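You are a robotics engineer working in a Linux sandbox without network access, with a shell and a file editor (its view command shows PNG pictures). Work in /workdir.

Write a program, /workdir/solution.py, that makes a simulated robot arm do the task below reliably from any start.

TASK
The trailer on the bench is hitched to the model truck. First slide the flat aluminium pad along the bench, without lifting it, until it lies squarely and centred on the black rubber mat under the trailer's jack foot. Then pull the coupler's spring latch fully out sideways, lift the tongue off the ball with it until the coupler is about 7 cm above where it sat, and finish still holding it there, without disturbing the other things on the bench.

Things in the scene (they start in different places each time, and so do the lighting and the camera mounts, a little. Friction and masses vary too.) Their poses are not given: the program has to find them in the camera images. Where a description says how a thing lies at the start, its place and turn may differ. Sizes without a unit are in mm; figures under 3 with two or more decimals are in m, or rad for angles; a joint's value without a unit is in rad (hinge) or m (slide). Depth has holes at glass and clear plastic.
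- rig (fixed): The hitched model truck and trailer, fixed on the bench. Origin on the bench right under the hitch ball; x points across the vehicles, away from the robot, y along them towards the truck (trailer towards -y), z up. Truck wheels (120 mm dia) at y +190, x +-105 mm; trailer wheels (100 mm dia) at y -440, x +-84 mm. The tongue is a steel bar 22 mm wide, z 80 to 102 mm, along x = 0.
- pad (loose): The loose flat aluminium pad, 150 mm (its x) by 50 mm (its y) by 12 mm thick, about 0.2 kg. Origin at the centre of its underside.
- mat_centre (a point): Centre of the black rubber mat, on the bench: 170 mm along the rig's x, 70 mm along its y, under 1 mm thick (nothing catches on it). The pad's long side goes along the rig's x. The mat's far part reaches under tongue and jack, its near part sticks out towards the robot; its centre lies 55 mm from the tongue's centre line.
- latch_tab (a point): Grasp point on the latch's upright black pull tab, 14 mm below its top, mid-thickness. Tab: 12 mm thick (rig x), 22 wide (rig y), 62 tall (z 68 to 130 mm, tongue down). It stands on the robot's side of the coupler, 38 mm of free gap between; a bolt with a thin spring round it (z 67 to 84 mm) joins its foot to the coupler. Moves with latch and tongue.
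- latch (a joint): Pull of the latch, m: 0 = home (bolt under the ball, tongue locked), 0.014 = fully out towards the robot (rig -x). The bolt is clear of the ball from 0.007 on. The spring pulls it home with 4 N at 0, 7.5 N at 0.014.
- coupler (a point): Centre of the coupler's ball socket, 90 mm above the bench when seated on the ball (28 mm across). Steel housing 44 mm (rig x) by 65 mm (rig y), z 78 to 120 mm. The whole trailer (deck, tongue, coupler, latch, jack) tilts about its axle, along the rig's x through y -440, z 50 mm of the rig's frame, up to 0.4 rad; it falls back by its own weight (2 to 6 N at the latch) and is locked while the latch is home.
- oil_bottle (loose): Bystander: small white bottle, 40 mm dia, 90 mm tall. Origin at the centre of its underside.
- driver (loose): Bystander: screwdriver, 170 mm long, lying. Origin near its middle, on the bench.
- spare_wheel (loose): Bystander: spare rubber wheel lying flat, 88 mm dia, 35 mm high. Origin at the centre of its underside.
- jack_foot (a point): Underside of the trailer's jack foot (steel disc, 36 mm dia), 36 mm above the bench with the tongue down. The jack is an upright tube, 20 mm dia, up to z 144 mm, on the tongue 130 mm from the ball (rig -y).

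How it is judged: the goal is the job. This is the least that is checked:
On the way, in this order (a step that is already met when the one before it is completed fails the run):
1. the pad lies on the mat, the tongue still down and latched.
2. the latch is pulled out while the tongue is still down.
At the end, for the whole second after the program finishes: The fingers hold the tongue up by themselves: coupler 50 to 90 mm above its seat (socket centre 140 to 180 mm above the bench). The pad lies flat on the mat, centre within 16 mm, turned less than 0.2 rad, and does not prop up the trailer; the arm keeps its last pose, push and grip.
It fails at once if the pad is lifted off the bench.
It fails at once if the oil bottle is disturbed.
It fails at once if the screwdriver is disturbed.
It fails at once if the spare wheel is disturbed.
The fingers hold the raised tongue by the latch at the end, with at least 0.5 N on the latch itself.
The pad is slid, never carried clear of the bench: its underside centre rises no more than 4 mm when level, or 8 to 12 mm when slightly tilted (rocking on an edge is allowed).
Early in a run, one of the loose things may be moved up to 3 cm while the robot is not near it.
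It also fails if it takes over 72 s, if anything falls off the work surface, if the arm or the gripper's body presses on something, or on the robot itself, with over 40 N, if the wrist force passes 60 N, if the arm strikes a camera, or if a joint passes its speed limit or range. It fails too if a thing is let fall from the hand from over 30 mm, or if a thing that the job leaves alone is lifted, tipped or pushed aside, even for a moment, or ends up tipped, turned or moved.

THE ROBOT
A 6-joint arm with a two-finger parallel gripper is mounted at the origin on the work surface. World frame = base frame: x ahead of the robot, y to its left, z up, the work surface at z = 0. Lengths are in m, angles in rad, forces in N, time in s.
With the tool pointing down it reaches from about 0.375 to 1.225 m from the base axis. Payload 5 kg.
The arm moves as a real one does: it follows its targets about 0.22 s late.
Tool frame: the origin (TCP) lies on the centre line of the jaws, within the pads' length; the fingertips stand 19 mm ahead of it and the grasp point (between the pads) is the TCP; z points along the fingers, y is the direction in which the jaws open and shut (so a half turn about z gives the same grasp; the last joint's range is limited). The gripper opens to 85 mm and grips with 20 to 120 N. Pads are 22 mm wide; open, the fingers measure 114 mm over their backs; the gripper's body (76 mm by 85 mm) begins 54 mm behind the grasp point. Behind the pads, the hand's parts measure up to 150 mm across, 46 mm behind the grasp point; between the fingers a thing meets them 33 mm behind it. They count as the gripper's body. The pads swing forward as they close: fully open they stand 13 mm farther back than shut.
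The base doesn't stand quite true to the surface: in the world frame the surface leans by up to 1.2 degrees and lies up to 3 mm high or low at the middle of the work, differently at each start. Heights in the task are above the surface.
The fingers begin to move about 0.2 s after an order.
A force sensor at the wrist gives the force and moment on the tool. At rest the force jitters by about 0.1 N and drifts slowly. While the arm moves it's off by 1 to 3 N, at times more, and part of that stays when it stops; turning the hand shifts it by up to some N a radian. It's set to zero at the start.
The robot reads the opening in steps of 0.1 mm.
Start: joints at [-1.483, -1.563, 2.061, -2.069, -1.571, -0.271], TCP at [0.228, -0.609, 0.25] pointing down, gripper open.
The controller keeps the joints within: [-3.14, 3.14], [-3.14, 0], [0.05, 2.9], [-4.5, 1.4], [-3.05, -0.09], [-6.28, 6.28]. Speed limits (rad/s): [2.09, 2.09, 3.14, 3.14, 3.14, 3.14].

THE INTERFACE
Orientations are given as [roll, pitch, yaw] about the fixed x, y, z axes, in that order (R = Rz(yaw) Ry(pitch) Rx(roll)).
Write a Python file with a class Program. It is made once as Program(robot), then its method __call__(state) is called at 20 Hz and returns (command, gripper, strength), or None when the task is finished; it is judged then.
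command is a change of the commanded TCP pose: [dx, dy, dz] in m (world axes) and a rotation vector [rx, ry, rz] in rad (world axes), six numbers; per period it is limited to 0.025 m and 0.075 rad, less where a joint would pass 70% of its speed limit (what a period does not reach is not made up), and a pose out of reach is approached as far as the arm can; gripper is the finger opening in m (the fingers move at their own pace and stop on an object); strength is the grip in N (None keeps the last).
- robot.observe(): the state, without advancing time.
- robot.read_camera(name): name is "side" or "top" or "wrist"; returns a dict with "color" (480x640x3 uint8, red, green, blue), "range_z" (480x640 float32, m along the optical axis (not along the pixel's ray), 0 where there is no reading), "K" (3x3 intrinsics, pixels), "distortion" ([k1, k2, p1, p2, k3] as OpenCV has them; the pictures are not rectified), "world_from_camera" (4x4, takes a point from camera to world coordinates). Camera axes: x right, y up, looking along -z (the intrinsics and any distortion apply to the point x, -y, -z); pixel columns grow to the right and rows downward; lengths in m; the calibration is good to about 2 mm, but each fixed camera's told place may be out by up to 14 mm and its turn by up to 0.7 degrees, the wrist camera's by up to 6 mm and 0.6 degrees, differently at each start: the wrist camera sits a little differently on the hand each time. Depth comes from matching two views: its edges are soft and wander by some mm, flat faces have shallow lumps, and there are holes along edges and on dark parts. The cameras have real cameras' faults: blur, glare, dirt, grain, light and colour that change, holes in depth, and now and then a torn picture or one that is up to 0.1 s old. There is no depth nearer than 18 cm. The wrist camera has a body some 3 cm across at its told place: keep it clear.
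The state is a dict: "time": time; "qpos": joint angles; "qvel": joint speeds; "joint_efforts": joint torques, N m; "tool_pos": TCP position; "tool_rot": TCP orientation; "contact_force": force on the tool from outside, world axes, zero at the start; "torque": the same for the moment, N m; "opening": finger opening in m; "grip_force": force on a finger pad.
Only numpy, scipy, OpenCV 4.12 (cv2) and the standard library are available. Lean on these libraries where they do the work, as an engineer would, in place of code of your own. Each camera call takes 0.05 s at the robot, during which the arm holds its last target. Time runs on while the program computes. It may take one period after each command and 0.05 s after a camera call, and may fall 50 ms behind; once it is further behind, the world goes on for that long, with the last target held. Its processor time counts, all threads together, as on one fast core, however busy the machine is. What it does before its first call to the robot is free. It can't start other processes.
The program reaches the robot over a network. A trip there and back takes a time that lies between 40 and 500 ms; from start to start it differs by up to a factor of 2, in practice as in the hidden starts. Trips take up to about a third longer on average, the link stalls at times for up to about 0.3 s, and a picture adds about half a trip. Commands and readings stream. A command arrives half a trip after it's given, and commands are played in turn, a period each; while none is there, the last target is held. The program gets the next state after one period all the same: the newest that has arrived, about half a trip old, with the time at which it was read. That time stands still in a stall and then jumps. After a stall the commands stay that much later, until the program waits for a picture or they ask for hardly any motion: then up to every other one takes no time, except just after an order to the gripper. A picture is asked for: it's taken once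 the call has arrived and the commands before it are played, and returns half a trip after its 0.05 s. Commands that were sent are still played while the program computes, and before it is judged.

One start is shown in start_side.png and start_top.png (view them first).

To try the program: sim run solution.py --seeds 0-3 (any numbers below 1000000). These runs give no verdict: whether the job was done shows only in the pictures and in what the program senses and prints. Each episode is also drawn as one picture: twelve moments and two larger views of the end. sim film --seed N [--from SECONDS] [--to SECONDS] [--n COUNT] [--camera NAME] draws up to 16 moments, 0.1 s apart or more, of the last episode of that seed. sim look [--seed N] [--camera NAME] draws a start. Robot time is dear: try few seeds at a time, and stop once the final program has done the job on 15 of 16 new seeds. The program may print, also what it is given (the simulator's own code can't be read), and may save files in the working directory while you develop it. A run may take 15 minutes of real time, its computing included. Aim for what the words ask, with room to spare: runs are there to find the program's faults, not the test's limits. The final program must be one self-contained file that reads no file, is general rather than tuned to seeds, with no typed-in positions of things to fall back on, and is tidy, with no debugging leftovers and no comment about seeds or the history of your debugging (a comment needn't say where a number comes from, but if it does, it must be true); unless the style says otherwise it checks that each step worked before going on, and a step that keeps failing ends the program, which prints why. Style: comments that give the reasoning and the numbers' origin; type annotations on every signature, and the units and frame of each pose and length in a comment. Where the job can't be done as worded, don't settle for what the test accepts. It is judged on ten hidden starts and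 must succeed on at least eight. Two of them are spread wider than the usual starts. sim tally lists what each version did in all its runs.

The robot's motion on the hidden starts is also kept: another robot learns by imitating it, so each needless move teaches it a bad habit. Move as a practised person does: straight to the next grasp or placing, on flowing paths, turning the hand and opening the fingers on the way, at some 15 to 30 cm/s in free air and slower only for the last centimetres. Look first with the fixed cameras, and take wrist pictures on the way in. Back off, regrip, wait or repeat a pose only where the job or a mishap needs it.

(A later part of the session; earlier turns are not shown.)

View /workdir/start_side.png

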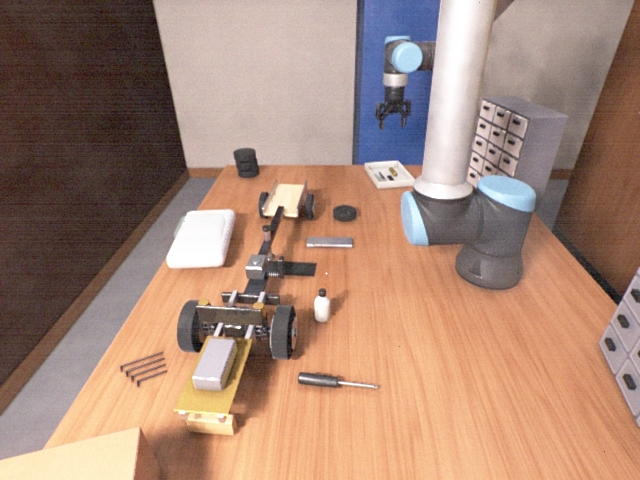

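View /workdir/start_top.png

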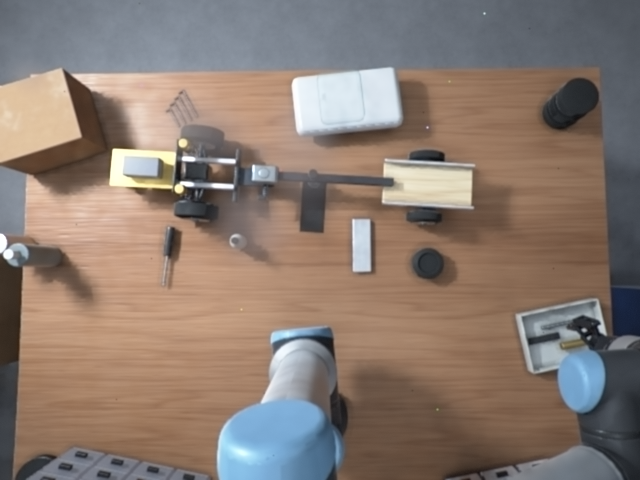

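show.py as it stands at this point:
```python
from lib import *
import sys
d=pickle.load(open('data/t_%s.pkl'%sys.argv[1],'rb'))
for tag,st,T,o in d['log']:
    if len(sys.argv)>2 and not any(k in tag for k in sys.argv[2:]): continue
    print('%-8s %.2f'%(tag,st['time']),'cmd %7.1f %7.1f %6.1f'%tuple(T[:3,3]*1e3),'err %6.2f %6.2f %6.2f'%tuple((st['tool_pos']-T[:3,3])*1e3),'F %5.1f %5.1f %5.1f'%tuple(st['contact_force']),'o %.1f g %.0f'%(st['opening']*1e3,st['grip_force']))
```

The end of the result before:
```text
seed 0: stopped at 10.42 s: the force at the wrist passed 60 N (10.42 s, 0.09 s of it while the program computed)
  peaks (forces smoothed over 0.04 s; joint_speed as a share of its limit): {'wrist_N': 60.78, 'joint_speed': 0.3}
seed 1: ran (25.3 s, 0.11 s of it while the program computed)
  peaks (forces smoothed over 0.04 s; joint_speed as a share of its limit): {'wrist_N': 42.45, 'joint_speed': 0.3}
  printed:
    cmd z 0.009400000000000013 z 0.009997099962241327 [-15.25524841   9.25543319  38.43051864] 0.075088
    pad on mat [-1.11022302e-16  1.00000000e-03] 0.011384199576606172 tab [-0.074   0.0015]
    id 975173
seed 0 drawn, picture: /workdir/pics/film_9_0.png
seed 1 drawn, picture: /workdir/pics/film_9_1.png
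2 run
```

```bash
cd /workdir; python3 show.py 975173 | awk '$1!="go"' | awk '$1!="touch" || NR%3==0 || $2>10.2'
```

View /workdir/pics/film_9_1.png

```text
down     3.83 cmd   487.7  -265.1  207.6 err  -1.34  -2.60   1.50 F  -6.6   2.1  -0.3 o 85.0 g 0
down     4.03 cmd   488.1  -262.9  205.0 err  -0.83  -3.56   4.00 F  -6.9   1.9   0.0 o 85.0 g 0
down     4.08 cmd   488.8  -259.5  201.0 err  -1.45  -6.80   7.98 F  -6.9   2.0   0.3 o 85.0 g 0
down     4.13 cmd   489.7  -255.2  195.6 err  -2.30 -11.11  13.40 F  -6.9   2.0   0.0 o 85.0 g 0
down     4.17 cmd   490.7  -249.9  188.7 err  -3.31 -16.24  20.17 F  -6.9   1.8   0.3 o 85.0 g 0
down     4.22 cmd   492.0  -243.9  180.2 err  -4.38 -21.82  28.13 F  -6.8   1.3   0.0 o 85.0 g 0
down     4.28 cmd   493.2  -237.4  169.9 err  -5.33 -27.02  36.88 F  -6.7   1.6   0.3 o 81.5 g 0
down     4.33 cmd   494.5  -230.8  157.6 err  -6.14 -31.57  46.75 F  -7.1   1.1   1.5 o 75.7 g 0
down     4.38 cmd   495.5  -225.4  144.7 err  -6.48 -34.14  56.08 F  -6.7   1.9   1.9 o 75.0 g 0
down     4.42 cmd   496.2  -221.4  131.5 err  -6.53 -35.10  65.27 F  -6.9   0.4   2.2 o 75.0 g 0
down     4.47 cmd   496.6  -218.7  118.8 err  -6.08 -34.29  73.00 F  -6.6   1.9   0.8 o 75.0 g 0
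down     4.53 cmd   496.8  -216.9  106.9 err  -4.97 -30.21  76.24 F  -4.5   2.3   2.0 o 75.0 g 0
down     4.58 cmd   496.9  -215.8   95.8 err  -3.82 -25.85  78.15 F  -5.4   1.7   2.4 o 75.0 g 0
down     4.62 cmd   496.9  -215.2   85.6 err  -2.84 -22.00  79.69 F  -5.8   2.5   1.4 o 75.0 g 0
down     4.67 cmd   496.8  -214.8   76.3 err  -1.61 -16.61  75.77 F  -5.9   0.6  -0.4 o 75.0 g 0
down     4.72 cmd   496.8  -214.5   67.9 err  -0.78 -12.60  72.22 F  -6.0   2.1   1.5 o 75.0 g 0
down     4.78 cmd   496.7  -214.4   60.4 err  -0.14  -9.29  67.75 F  -6.3   1.8   0.2 o 75.0 g 0
down     4.83 cmd   496.6  -214.3   53.9 err   0.28  -6.73  62.64 F  -6.5   3.3  -1.1 o 75.0 g 0
down     4.88 cmd   496.5  -214.3   48.3 err   0.59  -4.51  55.31 F  -6.6   2.1  -0.1 o 75.0 g 0
down     4.92 cmd   496.4  -214.3   43.6 err   0.71  -3.35  51.24 F  -7.3   2.8  -1.3 o 75.0 g 0
down     4.97 cmd   496.4  -214.3   40.0 err   0.75  -2.34  45.19 F  -7.4   1.7   0.8 o 75.0 g 0
down     5.03 cmd   496.3  -214.3   37.3 err   0.70  -1.59  38.91 F  -7.2   1.6  -0.0 o 75.0 g 0
down     5.08 cmd   496.3  -214.3   35.3 err   0.63  -1.07  32.87 F  -7.7   2.9  -0.4 o 75.0 g 0
down     5.12 cmd   496.3  -214.3   33.3 err   0.54  -0.70  27.71 F  -6.4   1.7   0.1 o 75.0 g 0
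down     5.17 cmd   496.3  -214.3   31.3 err   0.49  -0.51  23.50 F  -7.1   1.6  -0.0 o 75.0 g 0
down     5.22 cmd   496.2  -214.3   29.3 err   0.40  -0.32  20.19 F  -6.7   3.3  -0.2 o 75.0 g 0
down     5.28 cmd   496.2  -214.3   27.3 err   0.31  -0.18  17.79 F  -6.5   1.9  -0.7 o 75.0 g 0
down     5.33 cmd   496.2  -214.3   25.3 err   0.23  -0.08  15.65 F  -7.5   2.1  -0.2 o 75.0 g 0
down     5.38 cmd   496.1  -214.3   23.3 err   0.23  -0.07  15.19 F  -7.2   2.1  -1.1 o 75.0 g 0
down     5.42 cmd   496.1  -214.3   21.3 err   0.21  -0.02  14.59 F  -6.9   2.1  -0.7 o 75.0 g 0
down     5.48 cmd   496.1  -214.3   19.3 err   0.21  -0.03  13.80 F  -7.0   2.6   0.1 o 75.0 g 0
down     5.53 cmd   496.0  -214.3   18.3 err   0.20  -0.02  13.01 F  -6.4   2.2   0.6 o 75.0 g 0
down     5.58 cmd   496.0  -214.3   18.3 err   0.17  -0.01  10.85 F  -6.2   2.5   0.0 o 75.0 g 0
down     5.62 cmd   496.0  -214.3   18.3 err   0.15  -0.05   8.80 F  -7.2   2.8   0.2 o 75.0 g 0
down     5.68 cmd   496.0  -214.3   18.3 err   0.09  -0.00   6.35 F  -6.8   2.6  -0.4 o 75.0 g 0
down     5.72 cmd   496.0  -214.3   18.3 err   0.07   0.01   4.78 F  -7.1   2.5  -0.3 o 75.0 g 0
down     5.78 cmd   496.0  -214.3   18.3 err   0.03   0.02   3.18 F  -7.1   2.8  -0.2 o 75.0 g 0
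down     5.83 cmd   496.0  -214.3   18.3 err  -0.02   0.03   2.01 F  -7.0   2.2  -0.0 o 75.0 g 0
down     5.88 cmd   496.0  -214.3   18.3 err  -0.02   0.03   1.25 F  -7.1   2.2  -0.0 o 75.0 g 0
touch    6.03 cmd   496.0  -214.3   18.3 err  -0.01   0.02   0.27 F  -7.1   2.1   0.4 o 75.0 g 0
touch    6.17 cmd   496.0  -214.3   18.3 err  -0.02   0.01   0.05 F  -7.1   2.4   0.1 o 75.0 g 0
touch    6.33 cmd   496.0  -214.3   17.9 err   0.01   0.01   0.39 F  -7.2   2.7   0.1 o 75.0 g 0
touch    6.47 cmd   496.0  -214.3   17.6 err   0.01   0.02   0.67 F  -6.8   2.4   0.2 o 75.0 g 0
touch    6.62 cmd   496.0  -214.3   17.2 err   0.02   0.01   0.79 F  -6.9   2.7   0.3 o 75.0 g 0
touch    6.78 cmd   496.0  -214.3   16.8 err   0.01  -0.01   0.82 F  -7.0   2.4   0.2 o 75.0 g 0
touch    6.92 cmd   496.0  -214.3   16.5 err   0.00   0.01   0.80 F  -7.1   2.6   0.2 o 75.0 g 0
touch    7.08 cmd   496.0  -214.3   16.1 err  -0.00   0.03   0.82 F  -6.9   2.5   0.6 o 75.0 g 0
touch    7.22 cmd   496.0  -214.3   15.8 err   0.02   0.01   0.82 F  -6.9   2.2   0.1 o 75.0 g 0
touch    7.38 cmd   496.0  -214.3   15.4 err  -0.00   0.03   0.78 F  -7.0   2.4   0.3 o 75.0 g 0
touch    7.53 cmd   496.0  -214.3   15.0 err   0.02   0.01   0.82 F  -7.1   2.4  -0.0 o 75.0 g 0
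touch    7.68 cmd   496.0  -214.3   14.7 err   0.02   0.01   0.81 F  -6.9   2.0   0.4 o 75.0 g 0
touch    7.83 cmd   496.0  -214.3   14.3 err   0.01  -0.01   0.80 F  -7.1   2.4   0.4 o 75.0 g 0
touch    7.97 cmd   496.0  -214.3   14.0 err   0.00   0.00   0.81 F  -6.7   2.3   0.3 o 75.0 g 0
touch    8.12 cmd   496.0  -214.3   13.6 err   0.02   0.00   0.82 F  -6.5   2.3   0.3 o 75.0 g 0
touch    8.28 cmd   496.0  -214.3   13.2 err   0.01   0.00   0.84 F  -7.1   2.4   0.2 o 75.0 g 0
touch    8.43 cmd   496.0  -214.3   12.9 err   0.01  -0.01   0.83 F  -6.9   2.1   0.3 o 75.0 g 0
touch    8.57 cmd   496.0  -214.3   12.5 err   0.01   0.02   0.82 F  -6.9   2.2   0.2 o 75.0 g 0
touch    8.72 cmd   495.9  -214.3   12.2 err  -0.01   0.02   0.81 F  -6.8   2.4   0.2 o 75.0 g 0
touch    8.88 cmd   495.9  -214.3   11.8 err   0.02  -0.00   0.83 F  -7.0   2.3   0.4 o 75.0 g 0
touch    9.03 cmd   495.9  -214.3   11.4 err  -0.00   0.01   0.81 F  -6.9   2.3   0.2 o 75.0 g 0
touch    9.18 cmd   495.9  -214.3   11.1 err   0.01   0.01   0.83 F  -6.7   2.3   0.3 o 75.0 g 0
touch    9.33 cmd   495.9  -214.3   10.7 err   0.01   0.01   0.80 F  -6.9   2.4   0.4 o 75.0 g 0
touch    9.47 cmd   495.9  -214.3   10.4 err   0.01   0.03   0.82 F  -6.9   2.3   0.4 o 75.0 g 0
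touch    9.63 cmd   495.9  -214.3   10.0 err   0.00   0.02   0.79 F  -6.7   2.5   0.1 o 75.0 g 0
touch    9.78 cmd   495.9  -214.3    9.6 err   0.01   0.01   0.82 F  -7.0   2.4   0.5 o 75.0 g 0
touch    9.93 cmd   495.9  -214.3    9.3 err   0.00   0.03   0.80 F  -6.7   2.6   0.3 o 75.0 g 0
touch    10.07 cmd   495.9  -214.3    8.9 err   0.02  -0.00   0.83 F  -6.8   2.3   0.3 o 75.0 g 0
touch    10.22 cmd   495.9  -214.3    8.7 err   0.04  -0.02   0.78 F -10.6   4.5  10.9 o 75.0 g 5
touch    10.28 cmd   495.9  -214.3    8.7 err   0.09  -0.04   0.75 F -13.0   5.8  16.5 o 75.0 g 8
touch    10.32 cmd   495.9  -214.3    8.7 err   0.08  -0.04   0.69 F -15.3   7.4  22.6 o 75.0 g 11
touch    10.38 cmd   495.9  -214.3    8.7 err   0.09  -0.05   0.64 F -17.5   9.0  28.0 o 75.0 g 14
touch    10.43 cmd   495.9  -214.3    8.7 err   0.11  -0.08   0.64 F -19.5  10.2  33.2 o 75.1 g 16
touch    10.47 cmd   495.9  -214.3    8.7 err   0.11  -0.09   0.62 F -20.5  10.7  34.9 o 75.1 g 17
touch    10.53 cmd   495.9  -214.3    8.7 err   0.11  -0.07   0.60 F -21.1  11.1  36.5 o 75.1 g 18
touch    10.57 cmd   495.9  -214.3    8.7 err   0.13  -0.09   0.60 F -21.7  11.3  37.5 o 75.1 g 18
touch    10.62 cmd   495.9  -214.3    8.7 err   0.11  -0.10   0.61 F -21.8  11.5  38.0 o 75.1 g 19
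touch    10.68 cmd   495.9  -214.3    8.7 err   0.12  -0.08   0.59 F -22.0  11.6  38.3 o 75.1 g 19
touch    10.72 cmd   495.9  -214.3    8.7 err   0.13  -0.12   0.60 F -22.1  11.6  38.5 o 75.1 g 19
touch    10.78 cmd   495.9  -214.3    8.7 err   0.12  -0.07   0.59 F -22.0  11.6  38.5 o 75.1 g 19
touched  10.82 cmd   495.9  -214.3   10.4 err   0.10  -0.10  -1.15 F -22.1  11.8  38.6 o 75.1 g 19
touched  10.88 cmd   496.0  -214.3   12.9 err   0.03  -0.09  -3.67 F -22.1  11.8  38.6 o 75.1 g 19
touched  10.93 cmd   496.0  -214.3   15.4 err   0.00  -0.11  -6.16 F -22.2  11.6  38.8 o 75.1 g 19
touched  10.97 cmd   496.0  -214.3   17.8 err  -0.04  -0.11  -8.56 F -21.9  11.6  38.7 o 75.1 g 19
touched  11.03 cmd   496.0  -214.3   18.3 err  -0.09  -0.06  -8.89 F -15.1   7.3  21.0 o 75.1 g 10
touched  11.08 cmd   496.0  -214.3   18.3 err  -0.15   0.01  -8.38 F  -7.6   2.3   0.6 o 75.0 g 0
touched  11.12 cmd   496.0  -214.3   18.3 err  -0.15   0.04  -7.45 F  -6.8   2.5  -0.4 o 75.0 g 0
touched  11.18 cmd   496.0  -214.3   18.3 err  -0.13   0.04  -5.90 F  -7.2   2.1   0.1 o 75.0 g 0
touched  11.22 cmd   496.0  -214.3   18.3 err  -0.07   0.01  -4.19 F  -6.9   2.8   0.3 o 75.0 g 0
touched  11.28 cmd   496.0  -214.3   18.3 err  -0.01  -0.00  -2.76 F  -6.8   2.8   0.2 o 75.0 g 0
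touched  11.33 cmd   496.0  -214.3   18.3 err   0.02  -0.03  -1.63 F  -7.0   2.9   0.3 o 75.0 g 0
pinch    11.38 cmd   496.0  -214.3   18.3 err   0.03  -0.02  -1.00 F  -6.7   2.3   0.3 o 75.0 g 0
pinch    11.43 cmd   496.0  -214.3   18.3 err   0.02  -0.04  -0.65 F  -6.6   2.5  -0.2 o 75.0 g 0
pinch    11.47 cmd   496.0  -214.3   18.3 err   0.02  -0.03  -0.38 F  -6.9   2.1  -0.1 o 75.0 g 0
pinch    11.53 cmd   496.0  -214.3   18.3 err   0.03  -0.05  -0.20 F  -6.7   2.0   0.1 o 75.0 g 0
pinch    11.57 cmd   496.0  -214.3   18.3 err   0.01  -0.01  -0.14 F  -6.8   2.2   0.0 o 75.0 g 0
pinch    11.63 cmd   496.0  -214.3   18.3 err   0.01   0.01  -0.07 F  -6.9   2.3   0.1 o 75.0 g 0
pinch    11.68 cmd   496.0  -214.3   18.3 err   0.01   0.01  -0.05 F  -6.6   2.1  -0.2 o 72.6 g 0
pinch    11.72 cmd   496.0  -214.3   18.3 err   0.00  -0.00  -0.03 F  -6.9   2.2   0.1 o 65.7 g 0
pinch    11.78 cmd   496.0  -214.3   18.3 err   0.01  -0.00  -0.01 F  -6.6   2.4  -0.0 o 58.6 g 0
pinch    11.82 cmd   496.0  -214.3   18.3 err  -0.01   0.02  -0.01 F  -7.0   1.2   0.2 o 51.1 g 0
pinch    11.88 cmd   496.0  -214.3   18.3 err   0.27  -0.22   0.27 F  -7.7   3.5   5.3 o 48.9 g 41
pinch    11.93 cmd   496.0  -214.3   18.3 err   0.28  -0.23   0.28 F  -6.8   2.6   5.6 o 48.9 g 41
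pinch    11.97 cmd   496.0  -214.3   18.3 err   0.26  -0.21   0.26 F  -7.0   2.7   5.4 o 48.9 g 41
pinch    12.03 cmd   496.0  -214.3   18.3 err   0.26  -0.21   0.27 F  -6.8   2.6   5.5 o 48.9 g 41
pinch    12.07 cmd   496.0  -214.3   18.3 err   0.26  -0.21   0.26 F  -6.9   2.6   5.4 o 48.9 g 41
pinch    12.13 cmd   496.0  -214.3   18.3 err   0.25  -0.21   0.26 F  -7.0   2.5   5.5 o 48.9 g 41
pinch    12.18 cmd   496.0  -214.3   18.3 err   0.27  -0.21   0.28 F  -6.8   2.6   5.4 o 48.9 g 41
pinch    12.22 cmd   496.0  -214.3   18.3 err   0.27  -0.21   0.27 F  -6.8   2.5   5.6 o 48.9 g 41
pinch    12.28 cmd   496.0  -214.3   18.3 err   0.27  -0.22   0.27 F  -6.7   2.6   5.5 o 48.9 g 41
pinch    12.33 cmd   496.0  -214.3   18.3 err   0.25  -0.20   0.26 F  -6.8   2.5   5.5 o 48.9 g 41
pinch    12.38 cmd   496.0  -214.3   18.3 err   0.27  -0.21   0.27 F  -6.8   2.6   5.4 o 48.9 g 41
pinch    12.43 cmd   496.0  -214.3   18.3 err   0.28  -0.22   0.28 F  -6.8   2.6   5.5 o 48.9 g 41
pinch    12.47 cmd   496.0  -214.3   18.3 err   0.27  -0.20   0.25 F  -6.8   2.6   5.6 o 48.9 g 41
pinch    12.53 cmd   496.0  -214.3   18.3 err   0.25  -0.21   0.25 F  -6.8   2.5   5.4 o 48.9 g 41
slide    12.57 cmd   497.2  -213.0   18.3 err  -0.85  -1.54   0.28 F  -6.8   2.7   5.6 o 48.9 g 41
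slide    12.63 cmd   499.4  -210.3   18.2 err  -3.08  -4.26   0.32 F  -6.8   2.6   5.7 o 48.9 g 41
slide    12.68 cmd   502.7  -206.2   18.1 err  -6.42  -8.32   0.38 F  -6.7   2.5   5.4 o 48.9 g 41
slide    12.72 cmd   507.2  -200.8   18.1 err -10.86 -13.70   0.46 F  -7.0   2.5   5.5 o 48.9 g 41
slide    12.78 cmd   511.6  -195.4   18.0 err -15.23 -19.01   0.54 F  -8.1   0.9   5.7 o 48.9 g 41
slide    12.83 cmd   516.1  -190.0   17.9 err -19.04 -23.69   0.62 F  -8.0   0.7   5.4 o 48.9 g 41
slide    12.88 cmd   520.5  -184.6   17.8 err -22.25 -27.64   0.69 F  -7.8   0.4   5.5 o 48.9 g 41
slide    12.93 cmd   525.0  -179.2   17.7 err -24.64 -30.62   0.74 F  -7.3   0.9   6.1 o 48.9 g 41
slide    12.97 cmd   529.4  -173.8   17.7 err -26.82 -33.26   0.76 F  -7.6   0.8   6.1 o 48.9 g 41
slide    13.03 cmd   533.9  -168.4   17.6 err -28.00 -34.72   0.79 F  -8.9   1.2   5.4 o 48.9 g 41
slide    13.07 cmd   538.3  -163.0   17.5 err -28.69 -35.64   0.80 F  -8.0   2.0   5.2 o 48.9 g 41
slide    13.13 cmd   542.8  -157.6   17.4 err -28.47 -35.40   0.79 F  -7.3   2.5   6.1 o 48.9 g 41
slide    13.18 cmd   547.2  -152.2   17.3 err -29.42 -36.58   0.81 F  -7.6   2.7   5.8 o 48.9 g 41
slide    13.22 cmd   551.7  -146.8   17.2 err -29.58 -36.81   0.82 F  -6.3   0.9   5.4 o 48.9 g 41
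slide    13.28 cmd   556.1  -141.4   17.2 err -29.71 -36.93   0.80 F  -6.7   2.1   4.8 o 48.9 g 41
slide    13.32 cmd   560.6  -136.0   17.1 err -29.73 -37.05   0.85 F  -7.1   2.2   4.3 o 48.9 g 41
slide    13.38 cmd   565.0  -130.6   17.0 err -29.81 -37.09   0.81 F  -7.5   2.5   5.1 o 48.9 g 41
slide    13.43 cmd   569.5  -125.2   16.9 err -29.07 -36.22   0.82 F  -8.5   0.9   4.6 o 48.9 g 41
slide    13.47 cmd   573.9  -119.7   16.8 err -29.83 -37.12   0.82 F  -8.8   0.2   5.2 o 48.9 g 41
slide    13.53 cmd   578.4  -114.3   16.7 err -29.07 -36.26   0.84 F  -8.2   1.5   4.5 o 48.9 g 41
slide    13.57 cmd   582.8  -108.9   16.7 err -29.84 -37.16   0.83 F  -7.8   0.7   5.5 o 48.9 g 41
slide    13.62 cmd   587.3  -103.5   16.6 err -29.84 -37.13   0.82 F  -7.2   0.8   5.2 o 48.9 g 41
slide    13.68 cmd   591.7   -98.1   16.5 err -29.83 -37.14   0.84 F  -7.4   0.5   4.9 o 48.9 g 41
slide    13.72 cmd   596.2   -92.7   16.4 err -29.85 -37.13   0.83 F  -7.5   0.6   4.3 o 48.9 g 41
slide    13.78 cmd   600.6   -87.3   16.3 err -29.82 -37.14   0.86 F  -7.2   0.5   5.4 o 48.9 g 41
slide    13.82 cmd   605.1   -81.9   16.3 err -29.81 -37.15   0.86 F  -6.4   0.6   3.4 o 48.9 g 41
slide    13.88 cmd   609.4   -76.6   16.2 err -29.76 -37.07   0.85 F  -6.7   0.5   5.4 o 48.9 g 41
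slide    13.93 cmd   612.7   -72.6   16.1 err -27.84 -34.73   0.81 F  -7.8   1.3   5.3 o 48.9 g 41
slide    13.97 cmd   614.9   -70.0   16.1 err -26.28 -32.84   0.80 F  -7.6   1.5   5.6 o 48.9 g 41
slide    14.03 cmd   615.9   -68.8   16.1 err -22.82 -28.67   0.74 F  -7.9   0.5   4.5 o 48.9 g 41
slide    14.07 cmd   615.9   -68.8   16.1 err -18.40 -23.27   0.63 F  -7.0   1.0   5.1 o 48.9 g 41
slide    14.12 cmd   615.9   -68.8   16.1 err -14.10 -18.01   0.56 F  -6.9   1.4   4.8 o 48.9 g 41
slide    14.17 cmd   615.9   -68.8   16.1 err -10.82 -13.98   0.49 F  -6.4   1.4   7.2 o 48.9 g 41
slide    14.22 cmd   615.9   -68.8   16.1 err  -6.90  -9.18   0.43 F  -7.7   1.5   6.6 o 48.9 g 41
slide    14.28 cmd   615.9   -68.8   16.1 err  -4.39  -6.10   0.40 F  -7.2   1.5   5.8 o 48.9 g 41
slide    14.32 cmd   615.9   -68.8   16.1 err  -2.67  -3.94   0.37 F  -7.7   1.8   5.7 o 48.9 g 41
slide    14.38 cmd   615.9   -68.8   16.1 err  -1.43  -2.33   0.34 F  -7.6   1.2   6.0 o 48.9 g 41
slide    14.43 cmd   615.9   -68.8   16.1 err  -0.83  -1.64   0.33 F  -7.4   1.1   5.7 o 48.9 g 41
slide    14.47 cmd   615.9   -68.8   16.1 err  -0.38  -1.09   0.34 F  -7.9   1.6   5.5 o 48.9 g 41
open     14.53 cmd   615.9   -68.8   16.1 err  -0.12  -0.73   0.31 F  -8.0   1.3   5.7 o 48.9 g 41
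< truncated lines 155-188 >
...0
rise     16.27 cmd   632.0    57.3  191.6 err  -3.81 -44.46  -6.35 F  -6.4   3.8   0.6 o 70.0 g 0
rise     16.32 cmd   632.0    57.3  191.6 err  -2.87 -34.54  -3.58 F  -6.3   3.6   1.2 o 70.0 g 0
rise     16.38 cmd   632.0    57.3  191.6 err  -1.96 -24.39  -1.69 F  -6.3   3.3   0.8 o 70.0 g 0
rise     16.43 cmd   632.0    57.3  191.6 err  -1.44 -18.27  -0.96 F  -6.4   2.8   0.5 o 70.0 g 0
rise     16.48 cmd   632.0    57.3  191.6 err  -0.95 -12.33  -0.46 F  -7.4   3.2  -0.7 o 70.0 g 0
rise     16.52 cmd   632.0    57.3  191.6 err  -0.61  -7.97  -0.24 F  -7.3   2.7  -0.7 o 70.0 g 0
rise     16.57 cmd   632.0    57.3  191.6 err  -0.38  -5.01  -0.14 F  -6.7   3.1  -0.2 o 70.0 g 0
rise     16.62 cmd   632.0    57.3  191.6 err  -0.27  -3.09  -0.09 F  -6.7   2.4   0.2 o 70.0 g 0
down2    16.68 cmd   631.9    57.4  189.8 err  -0.07  -2.03   1.72 F  -6.9   2.3   0.1 o 70.0 g 0
down2    16.88 cmd   631.7    57.7  186.3 err   0.26  -0.64   5.21 F  -6.8   1.9   0.0 o 70.0 g 0
down2    16.93 cmd   631.4    58.1  181.1 err   0.59  -0.96  10.45 F  -6.7   2.1   0.1 o 70.0 g 0
down2    16.98 cmd   631.0    58.7  174.1 err   1.01  -1.46  17.43 F  -6.8   2.0   0.1 o 70.0 g 0
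down2    17.02 cmd   630.5    59.4  165.4 err   1.52  -2.10  25.88 F  -7.0   2.1   0.5 o 70.0 g 0
down2    17.07 cmd   630.1    60.0  157.6 err   1.99  -2.63  32.89 F  -6.9   1.8   0.3 o 70.0 g 0
down2    17.12 cmd   629.7    60.5  150.7 err   2.36  -2.99  37.95 F  -6.8   2.3   0.8 o 66.5 g 0
down2    17.18 cmd   629.3    61.0  144.7 err   2.58  -3.23  40.78 F  -6.2   2.7   0.6 o 59.4 g 0
down2    17.23 cmd   629.0    61.4  139.7 err   2.69  -3.28  41.29 F  -6.6   2.3  -0.8 o 52.0 g 0
down2    17.27 cmd   628.8    61.7  135.6 err   2.58  -3.16  39.72 F  -7.0   1.4   0.0 o 50.0 g 0
down2    17.32 cmd   628.6    61.9  132.6 err   2.31  -2.88  36.40 F  -6.9   1.2  -1.3 o 50.0 g 0
down2    17.38 cmd   628.5    62.1  130.6 err   2.08  -2.57  32.04 F  -7.2   1.1  -1.2 o 50.0 g 0
down2    17.43 cmd   628.4    62.2  128.6 err   1.71  -2.12  26.68 F  -7.2   2.0  -0.5 o 50.0 g 0
down2    17.48 cmd   628.3    62.4  126.6 err   1.56  -1.92  23.88 F  -6.0   1.8  -0.3 o 50.0 g 0
down2    17.52 cmd   628.2    62.6  124.6 err   1.30  -1.65  20.63 F  -6.2   2.4  -0.2 o 50.0 g 0
down2    17.57 cmd   628.0    62.7  122.6 err   1.07  -1.44  18.08 F  -7.2   2.3  -0.5 o 50.0 g 0
down2    17.63 cmd   627.9    62.9  120.6 err   0.90  -1.25  15.82 F  -7.3   1.9  -0.3 o 50.0 g 0
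down2    17.68 cmd   627.8    63.0  118.6 err   0.85  -1.21  15.25 F  -7.2   2.0  -0.1 o 50.0 g 0
down2    17.73 cmd   627.7    63.2  116.6 err   0.80  -1.10  14.15 F  -6.4   3.0   0.2 o 50.0 g 0
down2    17.77 cmd   627.6    63.3  114.6 err   0.83  -1.13  14.17 F  -7.2   2.0   0.1 o 50.0 g 0
down2    17.83 cmd   627.5    63.5  112.7 err   0.79  -1.06  13.48 F  -6.8   2.6   0.1 o 50.0 g 0
down2    17.88 cmd   627.5    63.5  112.6 err   0.67  -0.93  11.80 F  -6.3   2.1   0.6 o 50.0 g 0
down2    17.93 cmd   627.5    63.5  112.6 err   0.58  -0.78   9.70 F  -6.5   2.5   0.2 o 50.0 g 0
down2    17.98 cmd   627.5    63.5  112.6 err   0.46  -0.61   7.65 F  -6.8   2.2   0.3 o 50.0 g 0
down2    18.02 cmd   627.5    63.5  112.6 err   0.34  -0.45   5.65 F  -6.6   2.4  -0.1 o 50.0 g 0
down2    18.07 cmd   627.5    63.5  112.6 err   0.19  -0.29   3.81 F  -6.2   2.8   0.5 o 50.0 g 0
down2    18.12 cmd   627.5    63.5  112.6 err   0.10  -0.19   2.47 F  -6.7   2.1   0.1 o 50.0 g 0
down2    18.18 cmd   627.5    63.5  112.6 err   0.01  -0.11   1.50 F  -6.7   2.0   0.2 o 50.0 g 0
pinch2   18.23 cmd   627.5    63.5  112.6 err  -0.00  -0.08   0.94 F  -6.9   2.0   0.4 o 50.0 g 0
pinch2   18.27 cmd   627.5    63.5  112.6 err  -0.02  -0.04   0.55 F  -6.5   2.1   0.2 o 50.0 g 0
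pinch2   18.33 cmd   627.5    63.5  112.6 err  -0.02  -0.04   0.30 F  -6.5   2.0   0.0 o 50.0 g 0
pinch2   18.38 cmd   627.5    63.5  112.6 err  -0.02  -0.03   0.20 F  -6.8   2.3   0.3 o 50.0 g 0
pinch2   18.43 cmd   627.5    63.5  112.6 err  -0.01   0.02   0.12 F  -6.9   2.1   0.4 o 50.0 g 0
pinch2   18.48 cmd   627.5    63.5  112.6 err  -0.01   0.01   0.09 F  -6.8   2.0   0.4 o 50.0 g 0
pinch2   18.52 cmd   627.5    63.5  112.6 err  -0.00   0.01   0.05 F  -6.8   2.1   0.4 o 47.5 g 0
pinch2   18.57 cmd   627.5    63.5  112.6 err  -0.02   0.00   0.03 F  -6.7   2.2   0.1 o 40.5 g 0
pinch2   18.63 cmd   627.5    63.5  112.6 err   0.01  -0.00   0.04 F  -6.6   2.3   0.1 o 31.7 g 0
pinch2   18.68 cmd   627.5    63.5  112.6 err  -0.02  -0.01   0.01 F  -6.7   2.1   0.3 o 24.2 g 0
pinch2   18.73 cmd   627.5    63.5  112.6 err   0.14   0.27   0.20 F -12.0   8.0   7.5 o 21.0 g 69
pinch2   18.77 cmd   627.5    63.5  112.6 err   0.08   0.30   0.21 F -10.2   7.4   7.5 o 21.0 g 70
pinch2   18.82 cmd   627.5    63.5  112.6 err   0.08   0.32   0.24 F  -9.8   7.3   7.2 o 21.0 g 70
pinch2   18.88 cmd   627.5    63.5  112.6 err   0.06   0.29   0.20 F -10.1   7.3   6.9 o 21.0 g 70
pinch2   18.93 cmd   627.5    63.5  112.6 err   0.06   0.31   0.23 F  -9.8   7.4   7.0 o 21.0 g 70
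pinch2   18.98 cmd   627.5    63.5  112.6 err   0.09   0.30   0.22 F -10.0   7.2   7.0 o 21.0 g 70
pinch2   19.02 cmd   627.5    63.5  112.6 err   0.05   0.31   0.19 F -10.1   7.2   7.2 o 21.0 g 70
pinch2   19.07 cmd   627.5    63.5  112.6 err   0.06   0.30   0.22 F  -9.8   7.2   7.0 o 21.0 g 70
pinch2   19.12 cmd   627.5    63.5  112.6 err   0.10   0.28   0.23 F -10.2   7.1   6.8 o 21.0 g 70
pinch2   19.18 cmd   627.5    63.5  112.6 err   0.07   0.31   0.22 F  -9.9   7.3   7.1 o 21.0 g 69
pinch2   19.23 cmd   627.5    63.5  112.6 err   0.07   0.29   0.21 F  -9.9   7.2   6.8 o 21.0 g 69
pinch2   19.27 cmd   627.5    63.5  112.6 err   0.08   0.28   0.22 F  -9.9   7.2   6.9 o 21.0 g 69
pinch2   19.32 cmd   627.5    63.5  112.6 err   0.07   0.29   0.20 F -10.0   7.2   6.9 o 21.0 g 69
pinch2   19.38 cmd   627.5    63.5  112.6 err   0.06   0.32   0.21 F -10.0   7.1   7.0 o 21.0 g 69
pull     19.43 cmd   626.0    63.4  112.6 err   1.58   0.38   0.21 F  -9.9   7.3   7.0 o 21.0 g 69
pull     19.48 cmd   624.5    63.4  112.6 err   3.08   0.44   0.16 F  -9.8   7.5   6.9 o 21.0 g 69
pull     19.52 cmd   623.0    63.3  112.7 err   4.58   0.49   0.14 F  -9.9   7.0   6.9 o 21.0 g 69
pull     19.57 cmd   621.5    63.2  112.7 err   6.06   0.59   0.11 F  -9.7   7.3   6.9 o 21.0 g 69
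pull     19.62 cmd   620.0    63.2  112.7 err   7.45   0.60   0.11 F  -7.2   7.2   4.6 o 21.0 g 69
pull     19.68 cmd   618.5    63.1  112.7 err   8.62   0.62   0.17 F  -3.3   6.9   0.2 o 21.0 g 69
pull     19.73 cmd   617.0    63.0  112.8 err   9.35   0.62   0.14 F  -2.9   6.7   0.2 o 21.0 g 69
pull     19.77 cmd   615.5    63.0  112.8 err   9.83   0.64   0.13 F  -1.8   5.6  -0.2 o 21.0 g 69
pull     19.82 cmd   615.5    63.0  112.8 err   8.61   0.58   0.14 F  -1.4   5.8  -0.2 o 21.0 g 69
pull     19.88 cmd   615.4    63.0  112.8 err   7.18   0.48   0.18 F  -1.4   5.7  -0.7 o 21.0 g 69
pull     19.93 cmd   615.3    63.0  112.8 err   6.13   0.42   0.20 F  -1.4   5.2  -1.7 o 21.0 g 69
pull     19.97 cmd   615.2    62.9  112.8 err   5.05   0.35   0.20 F  -0.9   5.5  -1.3 o 21.0 g 68
pull     20.02 cmd   615.1    62.9  112.8 err   3.64   0.25   0.25 F  -1.1   4.8  -2.2 o 21.0 g 68
pull     20.07 cmd   615.0    62.9  112.8 err   2.74   0.20   0.24 F  -1.2   4.4  -2.0 o 21.0 g 68
pull     20.13 cmd   614.9    62.9  112.8 err   2.06   0.17   0.26 F  -0.8   4.4  -2.1 o 21.0 g 68
pull     20.18 cmd   614.8    62.9  112.8 err   1.79   0.14   0.28 F  -0.5   4.6  -2.1 o 21.0 g 68
pull     20.23 cmd   614.7    62.9  112.8 err   1.53   0.12   0.28 F  -0.1   4.8  -2.2 o 21.0 g 68
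pull     20.27 cmd   614.6    62.9  112.8 err   1.38   0.11   0.25 F  -0.1   4.6  -2.5 o 21.0 g 68
pull     20.33 cmd   614.5    62.9  112.8 err   1.30   0.10   0.29 F  -0.1   4.2  -2.8 o 21.0 g 68
pull     20.38 cmd   614.4    62.9  112.8 err   1.26   0.10   0.29 F  -0.0   3.9  -2.6 o 21.0 g 68
pull     20.43 cmd   614.3    62.9  112.8 err   1.20   0.10   0.27 F   0.1   4.4  -3.0 o 21.0 g 68
pull     20.48 cmd   614.2    62.9  112.8 err   1.22   0.06   0.26 F   0.1   4.3  -3.0 o 21.0 g 68
pull     20.52 cmd   614.1    62.9  112.8 err   1.21   0.09   0.30 F   0.3   4.2  -2.8 o 21.0 g 68
pull     20.58 cmd   614.0    62.9  112.8 err   1.17   0.08   0.25 F  -0.2   3.9  -2.8 o 21.0 g 68
pull     20.62 cmd   613.9    62.9  112.8 err   1.20   0.08   0.29 F   0.1   3.7  -3.0 o 21.0 g 68
pull     20.68 cmd   613.8    62.9  112.8 err   1.19   0.07   0.30 F   0.2   4.0  -2.7 o 21.0 g 68
pull     20.73 cmd   613.7    62.9  112.8 err   1.20   0.06   0.29 F   0.1   3.7  -2.8 o 21.0 g 68
pull     20.77 cmd   613.6    62.9  112.8 err   1.21   0.05   0.28 F   0.2   4.0  -2.8 o 21.0 g 68
pull     20.82 cmd   613.5    62.9  112.8 err   1.19   0.05   0.30 F   0.2   3.9  -2.7 o 21.0 g 68
pull     20.88 cmd   613.4    62.9  112.8 err   1.20   0.06   0.28 F   0.1   3.6  -3.1 o 21.0 g 68
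pull     20.93 cmd   613.3    62.9  112.8 err   1.21   0.05   0.29 F   0.4   3.6  -2.9 o 21.0 g 68
pull     20.98 cmd   613.2    62.9  112.8 err   1.19   0.06   0.29 F   0.5   3.8  -3.0 o 21.0 g 68
pull     21.02 cmd   613.1    62.9  112.8 err   1.21   0.07   0.30 F   0.4   3.8  -3.0 o 21.0 g 68
pull     21.07 cmd   613.0    62.8  112.8 err   1.21   0.07   0.28 F   0.2   3.7  -2.9 o 21.0 g 68
pull     21.12 cmd   612.9    62.8  112.8 err   1.19   0.06   0.27 F   0.4   3.8  -3.0 o 21.0 g 68
pull     21.18 cmd   612.8    62.8  112.8 err   1.18   0.08   0.28 F   0.6   3.9  -3.3 o 21.0 g 68
pull     21.23 cmd   612.7    62.8  112.8 err   1.19   0.04   0.28 F   0.4   3.6  -3.4 o 21.0 g 68
pull     21.28 cmd   612.6    62.8  112.8 err   1.17   0.05   0.29 F   0.7   3.6  -3.2 o 21.0 g 68
pull     21.32 cmd   612.5    62.8  112.8 err   1.20   0.06   0.28 F   0.6   3.6  -3.2 o 21.0 g 68
pull     21.38 cmd   612.5    62.8  112.8 err   1.10   0.05   0.28 F   0.5   3.4  -3.2 o 21.0 g 68
pull     21.43 cmd   612.5    62.8  112.8 err   0.99   0.04   0.28 F   0.5   3.7  -3.0 o 21.0 g 68
pull     21.48 cmd   612.5    62.8  112.8 err   0.93   0.03   0.31 F   0.7   3.8  -3.1 o 21.0 g 68
pull     21.52 cmd   612.5    62.8  112.8 err   0.83   0.04   0.33 F   0.6   3.6  -3.2 o 21.0 g 68
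pull     21.57 cmd   612.5    62.8  112.8 err   0.73   0.03   0.31 F   0.4   3.5  -3.2 o 21.0 g 68
pull     21.62 cmd   612.5    62.8  112.8 err   0.68   0.04   0.30 F   0.5   3.7  -3.2 o 21.0 g 68
pull     21.68 cmd   612.5    62.8  112.8 err   0.61   0.03   0.29 F   1.6   3.7  -4.2 o 21.0 g 68
pull     21.73 cmd   612.5    62.8  112.8 err   0.62   0.02   0.31 F   1.7   3.4  -4.2 o 21.0 g 68
pull     21.77 cmd   612.5    62.8  112.8 err   0.61   0.04   0.31 F   2.1   3.6  -4.6 o 21.0 g 68
pull     21.82 cmd   612.5    62.8  112.8 err   0.61  -0.01   0.30 F   2.2   3.8  -4.5 o 21.0 g 68
lift     21.88 cmd   612.5    62.6  114.6 err   0.57   0.28  -1.47 F   2.3   3.6  -4.7 o 21.0 g 68
lift     21.93 cmd   612.6    62.0  118.2 err   0.45   0.86  -5.08 F   2.3   3.5  -4.9 o 21.0 g 68
lift     21.98 cmd   612.7    61.4  121.7 err   0.40   1.43  -8.59 F   2.3   3.9  -4.6 o 21.0 g 68
lift     22.02 cmd   612.8    60.8  125.3 err   0.30   2.06 -12.14 F   2.2   3.7  -4.7 o 21.0 g 68
lift     22.07 cmd   612.9    60.2  128.8 err   0.17   2.68 -15.53 F   3.9   4.2  -6.4 o 21.0 g 69
lift     22.13 cmd   612.9    59.5  132.4 err   0.07   3.22 -18.15 F   4.4   4.4  -7.1 o 21.0 g 69
lift     22.18 cmd   613.0    58.8  135.9 err   0.03   3.70 -20.32 F   4.0   4.5  -7.2 o 21.0 g 69
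lift     22.23 cmd   613.1    58.1  139.4 err   0.02   4.08 -21.63 F   4.6   4.0  -6.5 o 21.0 g 69
lift     22.27 cmd   613.2    57.3  143.0 err   0.02   4.39 -22.46 F   4.5   4.2  -6.1 o 21.0 g 69
lift     22.32 cmd   613.3    56.5  146.5 err  -0.00   4.65 -22.97 F   3.7   4.5  -6.6 o 21.0 g 69
lift     22.38 cmd   613.4    55.7  150.0 err   0.02   4.89 -23.25 F   3.2   4.1  -6.1 o 21.0 g 69
lift     22.43 cmd   613.5    54.9  153.5 err   0.02   5.00 -22.85 F   4.2   4.6  -5.8 o 21.0 g 69
lift     22.48 cmd   613.6    54.0  157.0 err  -0.00   5.34 -23.52 F   4.2   4.9  -5.6 o 21.0 g 69
lift     22.52 cmd   613.7    53.1  160.5 err   0.01   5.52 -23.53 F   3.7   4.7  -5.6 o 21.0 g 69
lift     22.58 cmd   613.8    52.2  164.0 err   0.05   5.59 -22.91 F   5.5   5.9  -5.2 o 21.0 g 69
lift     22.62 cmd   613.9    51.2  167.4 err   0.05   5.90 -23.47 F   3.7   4.9  -5.5 o 21.0 g 69
lift     22.68 cmd   614.0    50.2  170.9 err   0.04   6.11 -23.41 F   5.2   4.5  -5.4 o 21.0 g 69
lift     22.73 cmd   614.1    49.2  174.4 err   0.06   6.17 -22.80 F   4.7   4.2  -5.8 o 21.0 g 69
lift     22.78 cmd   614.2    48.2  177.8 err   0.08   6.35 -22.72 F   4.8   5.7  -5.3 o 21.0 g 69
lift     22.82 cmd   614.3    47.1  181.2 err   0.07   6.69 -23.25 F   5.5   5.4  -5.5 o 21.0 g 69
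lift     22.88 cmd   614.3    46.6  183.0 err   0.11   6.32 -21.47 F   5.5   5.5  -5.5 o 21.0 g 69
lift     22.93 cmd   614.3    46.6  183.0 err   0.23   5.39 -17.99 F   6.0   5.7  -5.3 o 21.0 g 69
lift     22.98 cmd   614.3    46.6  183.0 err   0.39   4.24 -13.91 F   6.7   5.4  -4.6 o 21.0 g 69
lift     23.02 cmd   614.3    46.6  183.0 err   0.45   3.41 -11.05 F   6.3   5.3  -6.0 o 21.0 g 69
lift     23.07 cmd   614.3    46.6  183.0 err   0.60   2.46  -7.74 F   5.8   6.0  -5.7 o 21.0 g 69
lift     23.12 cmd   614.3    46.6  183.0 err   0.70   1.65  -5.00 F   4.9   5.4  -6.4 o 21.0 g 69
lift     23.18 cmd   614.3    46.6  183.0 err   0.77   1.05  -2.98 F   6.5   5.0  -5.4 o 21.0 g 69
lift     23.23 cmd   614.3    46.6  183.0 err   0.80   0.65  -1.72 F   6.6   4.8  -5.5 o 21.0 g 69
lift     23.27 cmd   614.3    46.6  183.0 err   0.84   0.40  -0.86 F   6.4   4.9  -5.6 o 21.0 g 69
lift     23.32 cmd   614.3    46.6  183.0 err   0.84   0.25  -0.41 F   6.6   4.7  -5.6 o 21.0 g 69
lift     23.38 cmd   614.3    46.6  183.0 err   0.83   0.11  -0.01 F   7.1   4.6  -5.6 o 21.0 g 69
lift     23.43 cmd   614.3    46.6  183.0 err   0.85   0.06   0.16 F   7.1   4.6  -5.9 o 21.0 g 69
lift     23.48 cmd   614.3    46.6  183.0 err   0.87   0.05   0.28 F   7.5   4.2  -6.2 o 21.0 g 69
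lift     23.52 cmd   614.3    46.6  183.0 err   0.86   0.01   0.37 F   7.6   4.2  -6.0 o 21.0 g 69
lift     23.57 cmd   614.3    46.6  183.0 err   0.89  -0.01   0.45 F   7.7   4.2  -6.0 o 21.0 g 69
lift     23.62 cmd   614.3    46.6  183.0 err   0.87  -0.01   0.44 F   7.7   4.1  -5.9 o 21.0 g 69
lift     23.68 cmd   614.3    46.6  183.0 err   0.88  -0.02   0.49 F   7.5   4.1  -6.0 o 21.0 g 69
lift     23.73 cmd   614.3    46.6  183.0 err   0.86  -0.03   0.48 F   7.6   4.2  -6.2 o 21.0 g 69
lift     23.78 cmd   614.3    46.6  183.0 err   0.87  -0.02   0.49 F   7.8   4.4  -6.1 o 21.0 g 69
lift     23.82 cmd   614.3    46.6  183.0 err   0.87  -0.03   0.48 F   8.0   4.1  -6.1 o 21.0 g 69
lift     23.88 cmd   614.3    46.6  183.0 err   0.89  -0.03   0.51 F   7.7   4.4  -5.9 o 21.0 g 69
end      23.93 cmd   614.3    46.6  183.0 err   0.87  -0.02   0.49 F   7.6   4.2  -6.1 o 21.0 g 69
```

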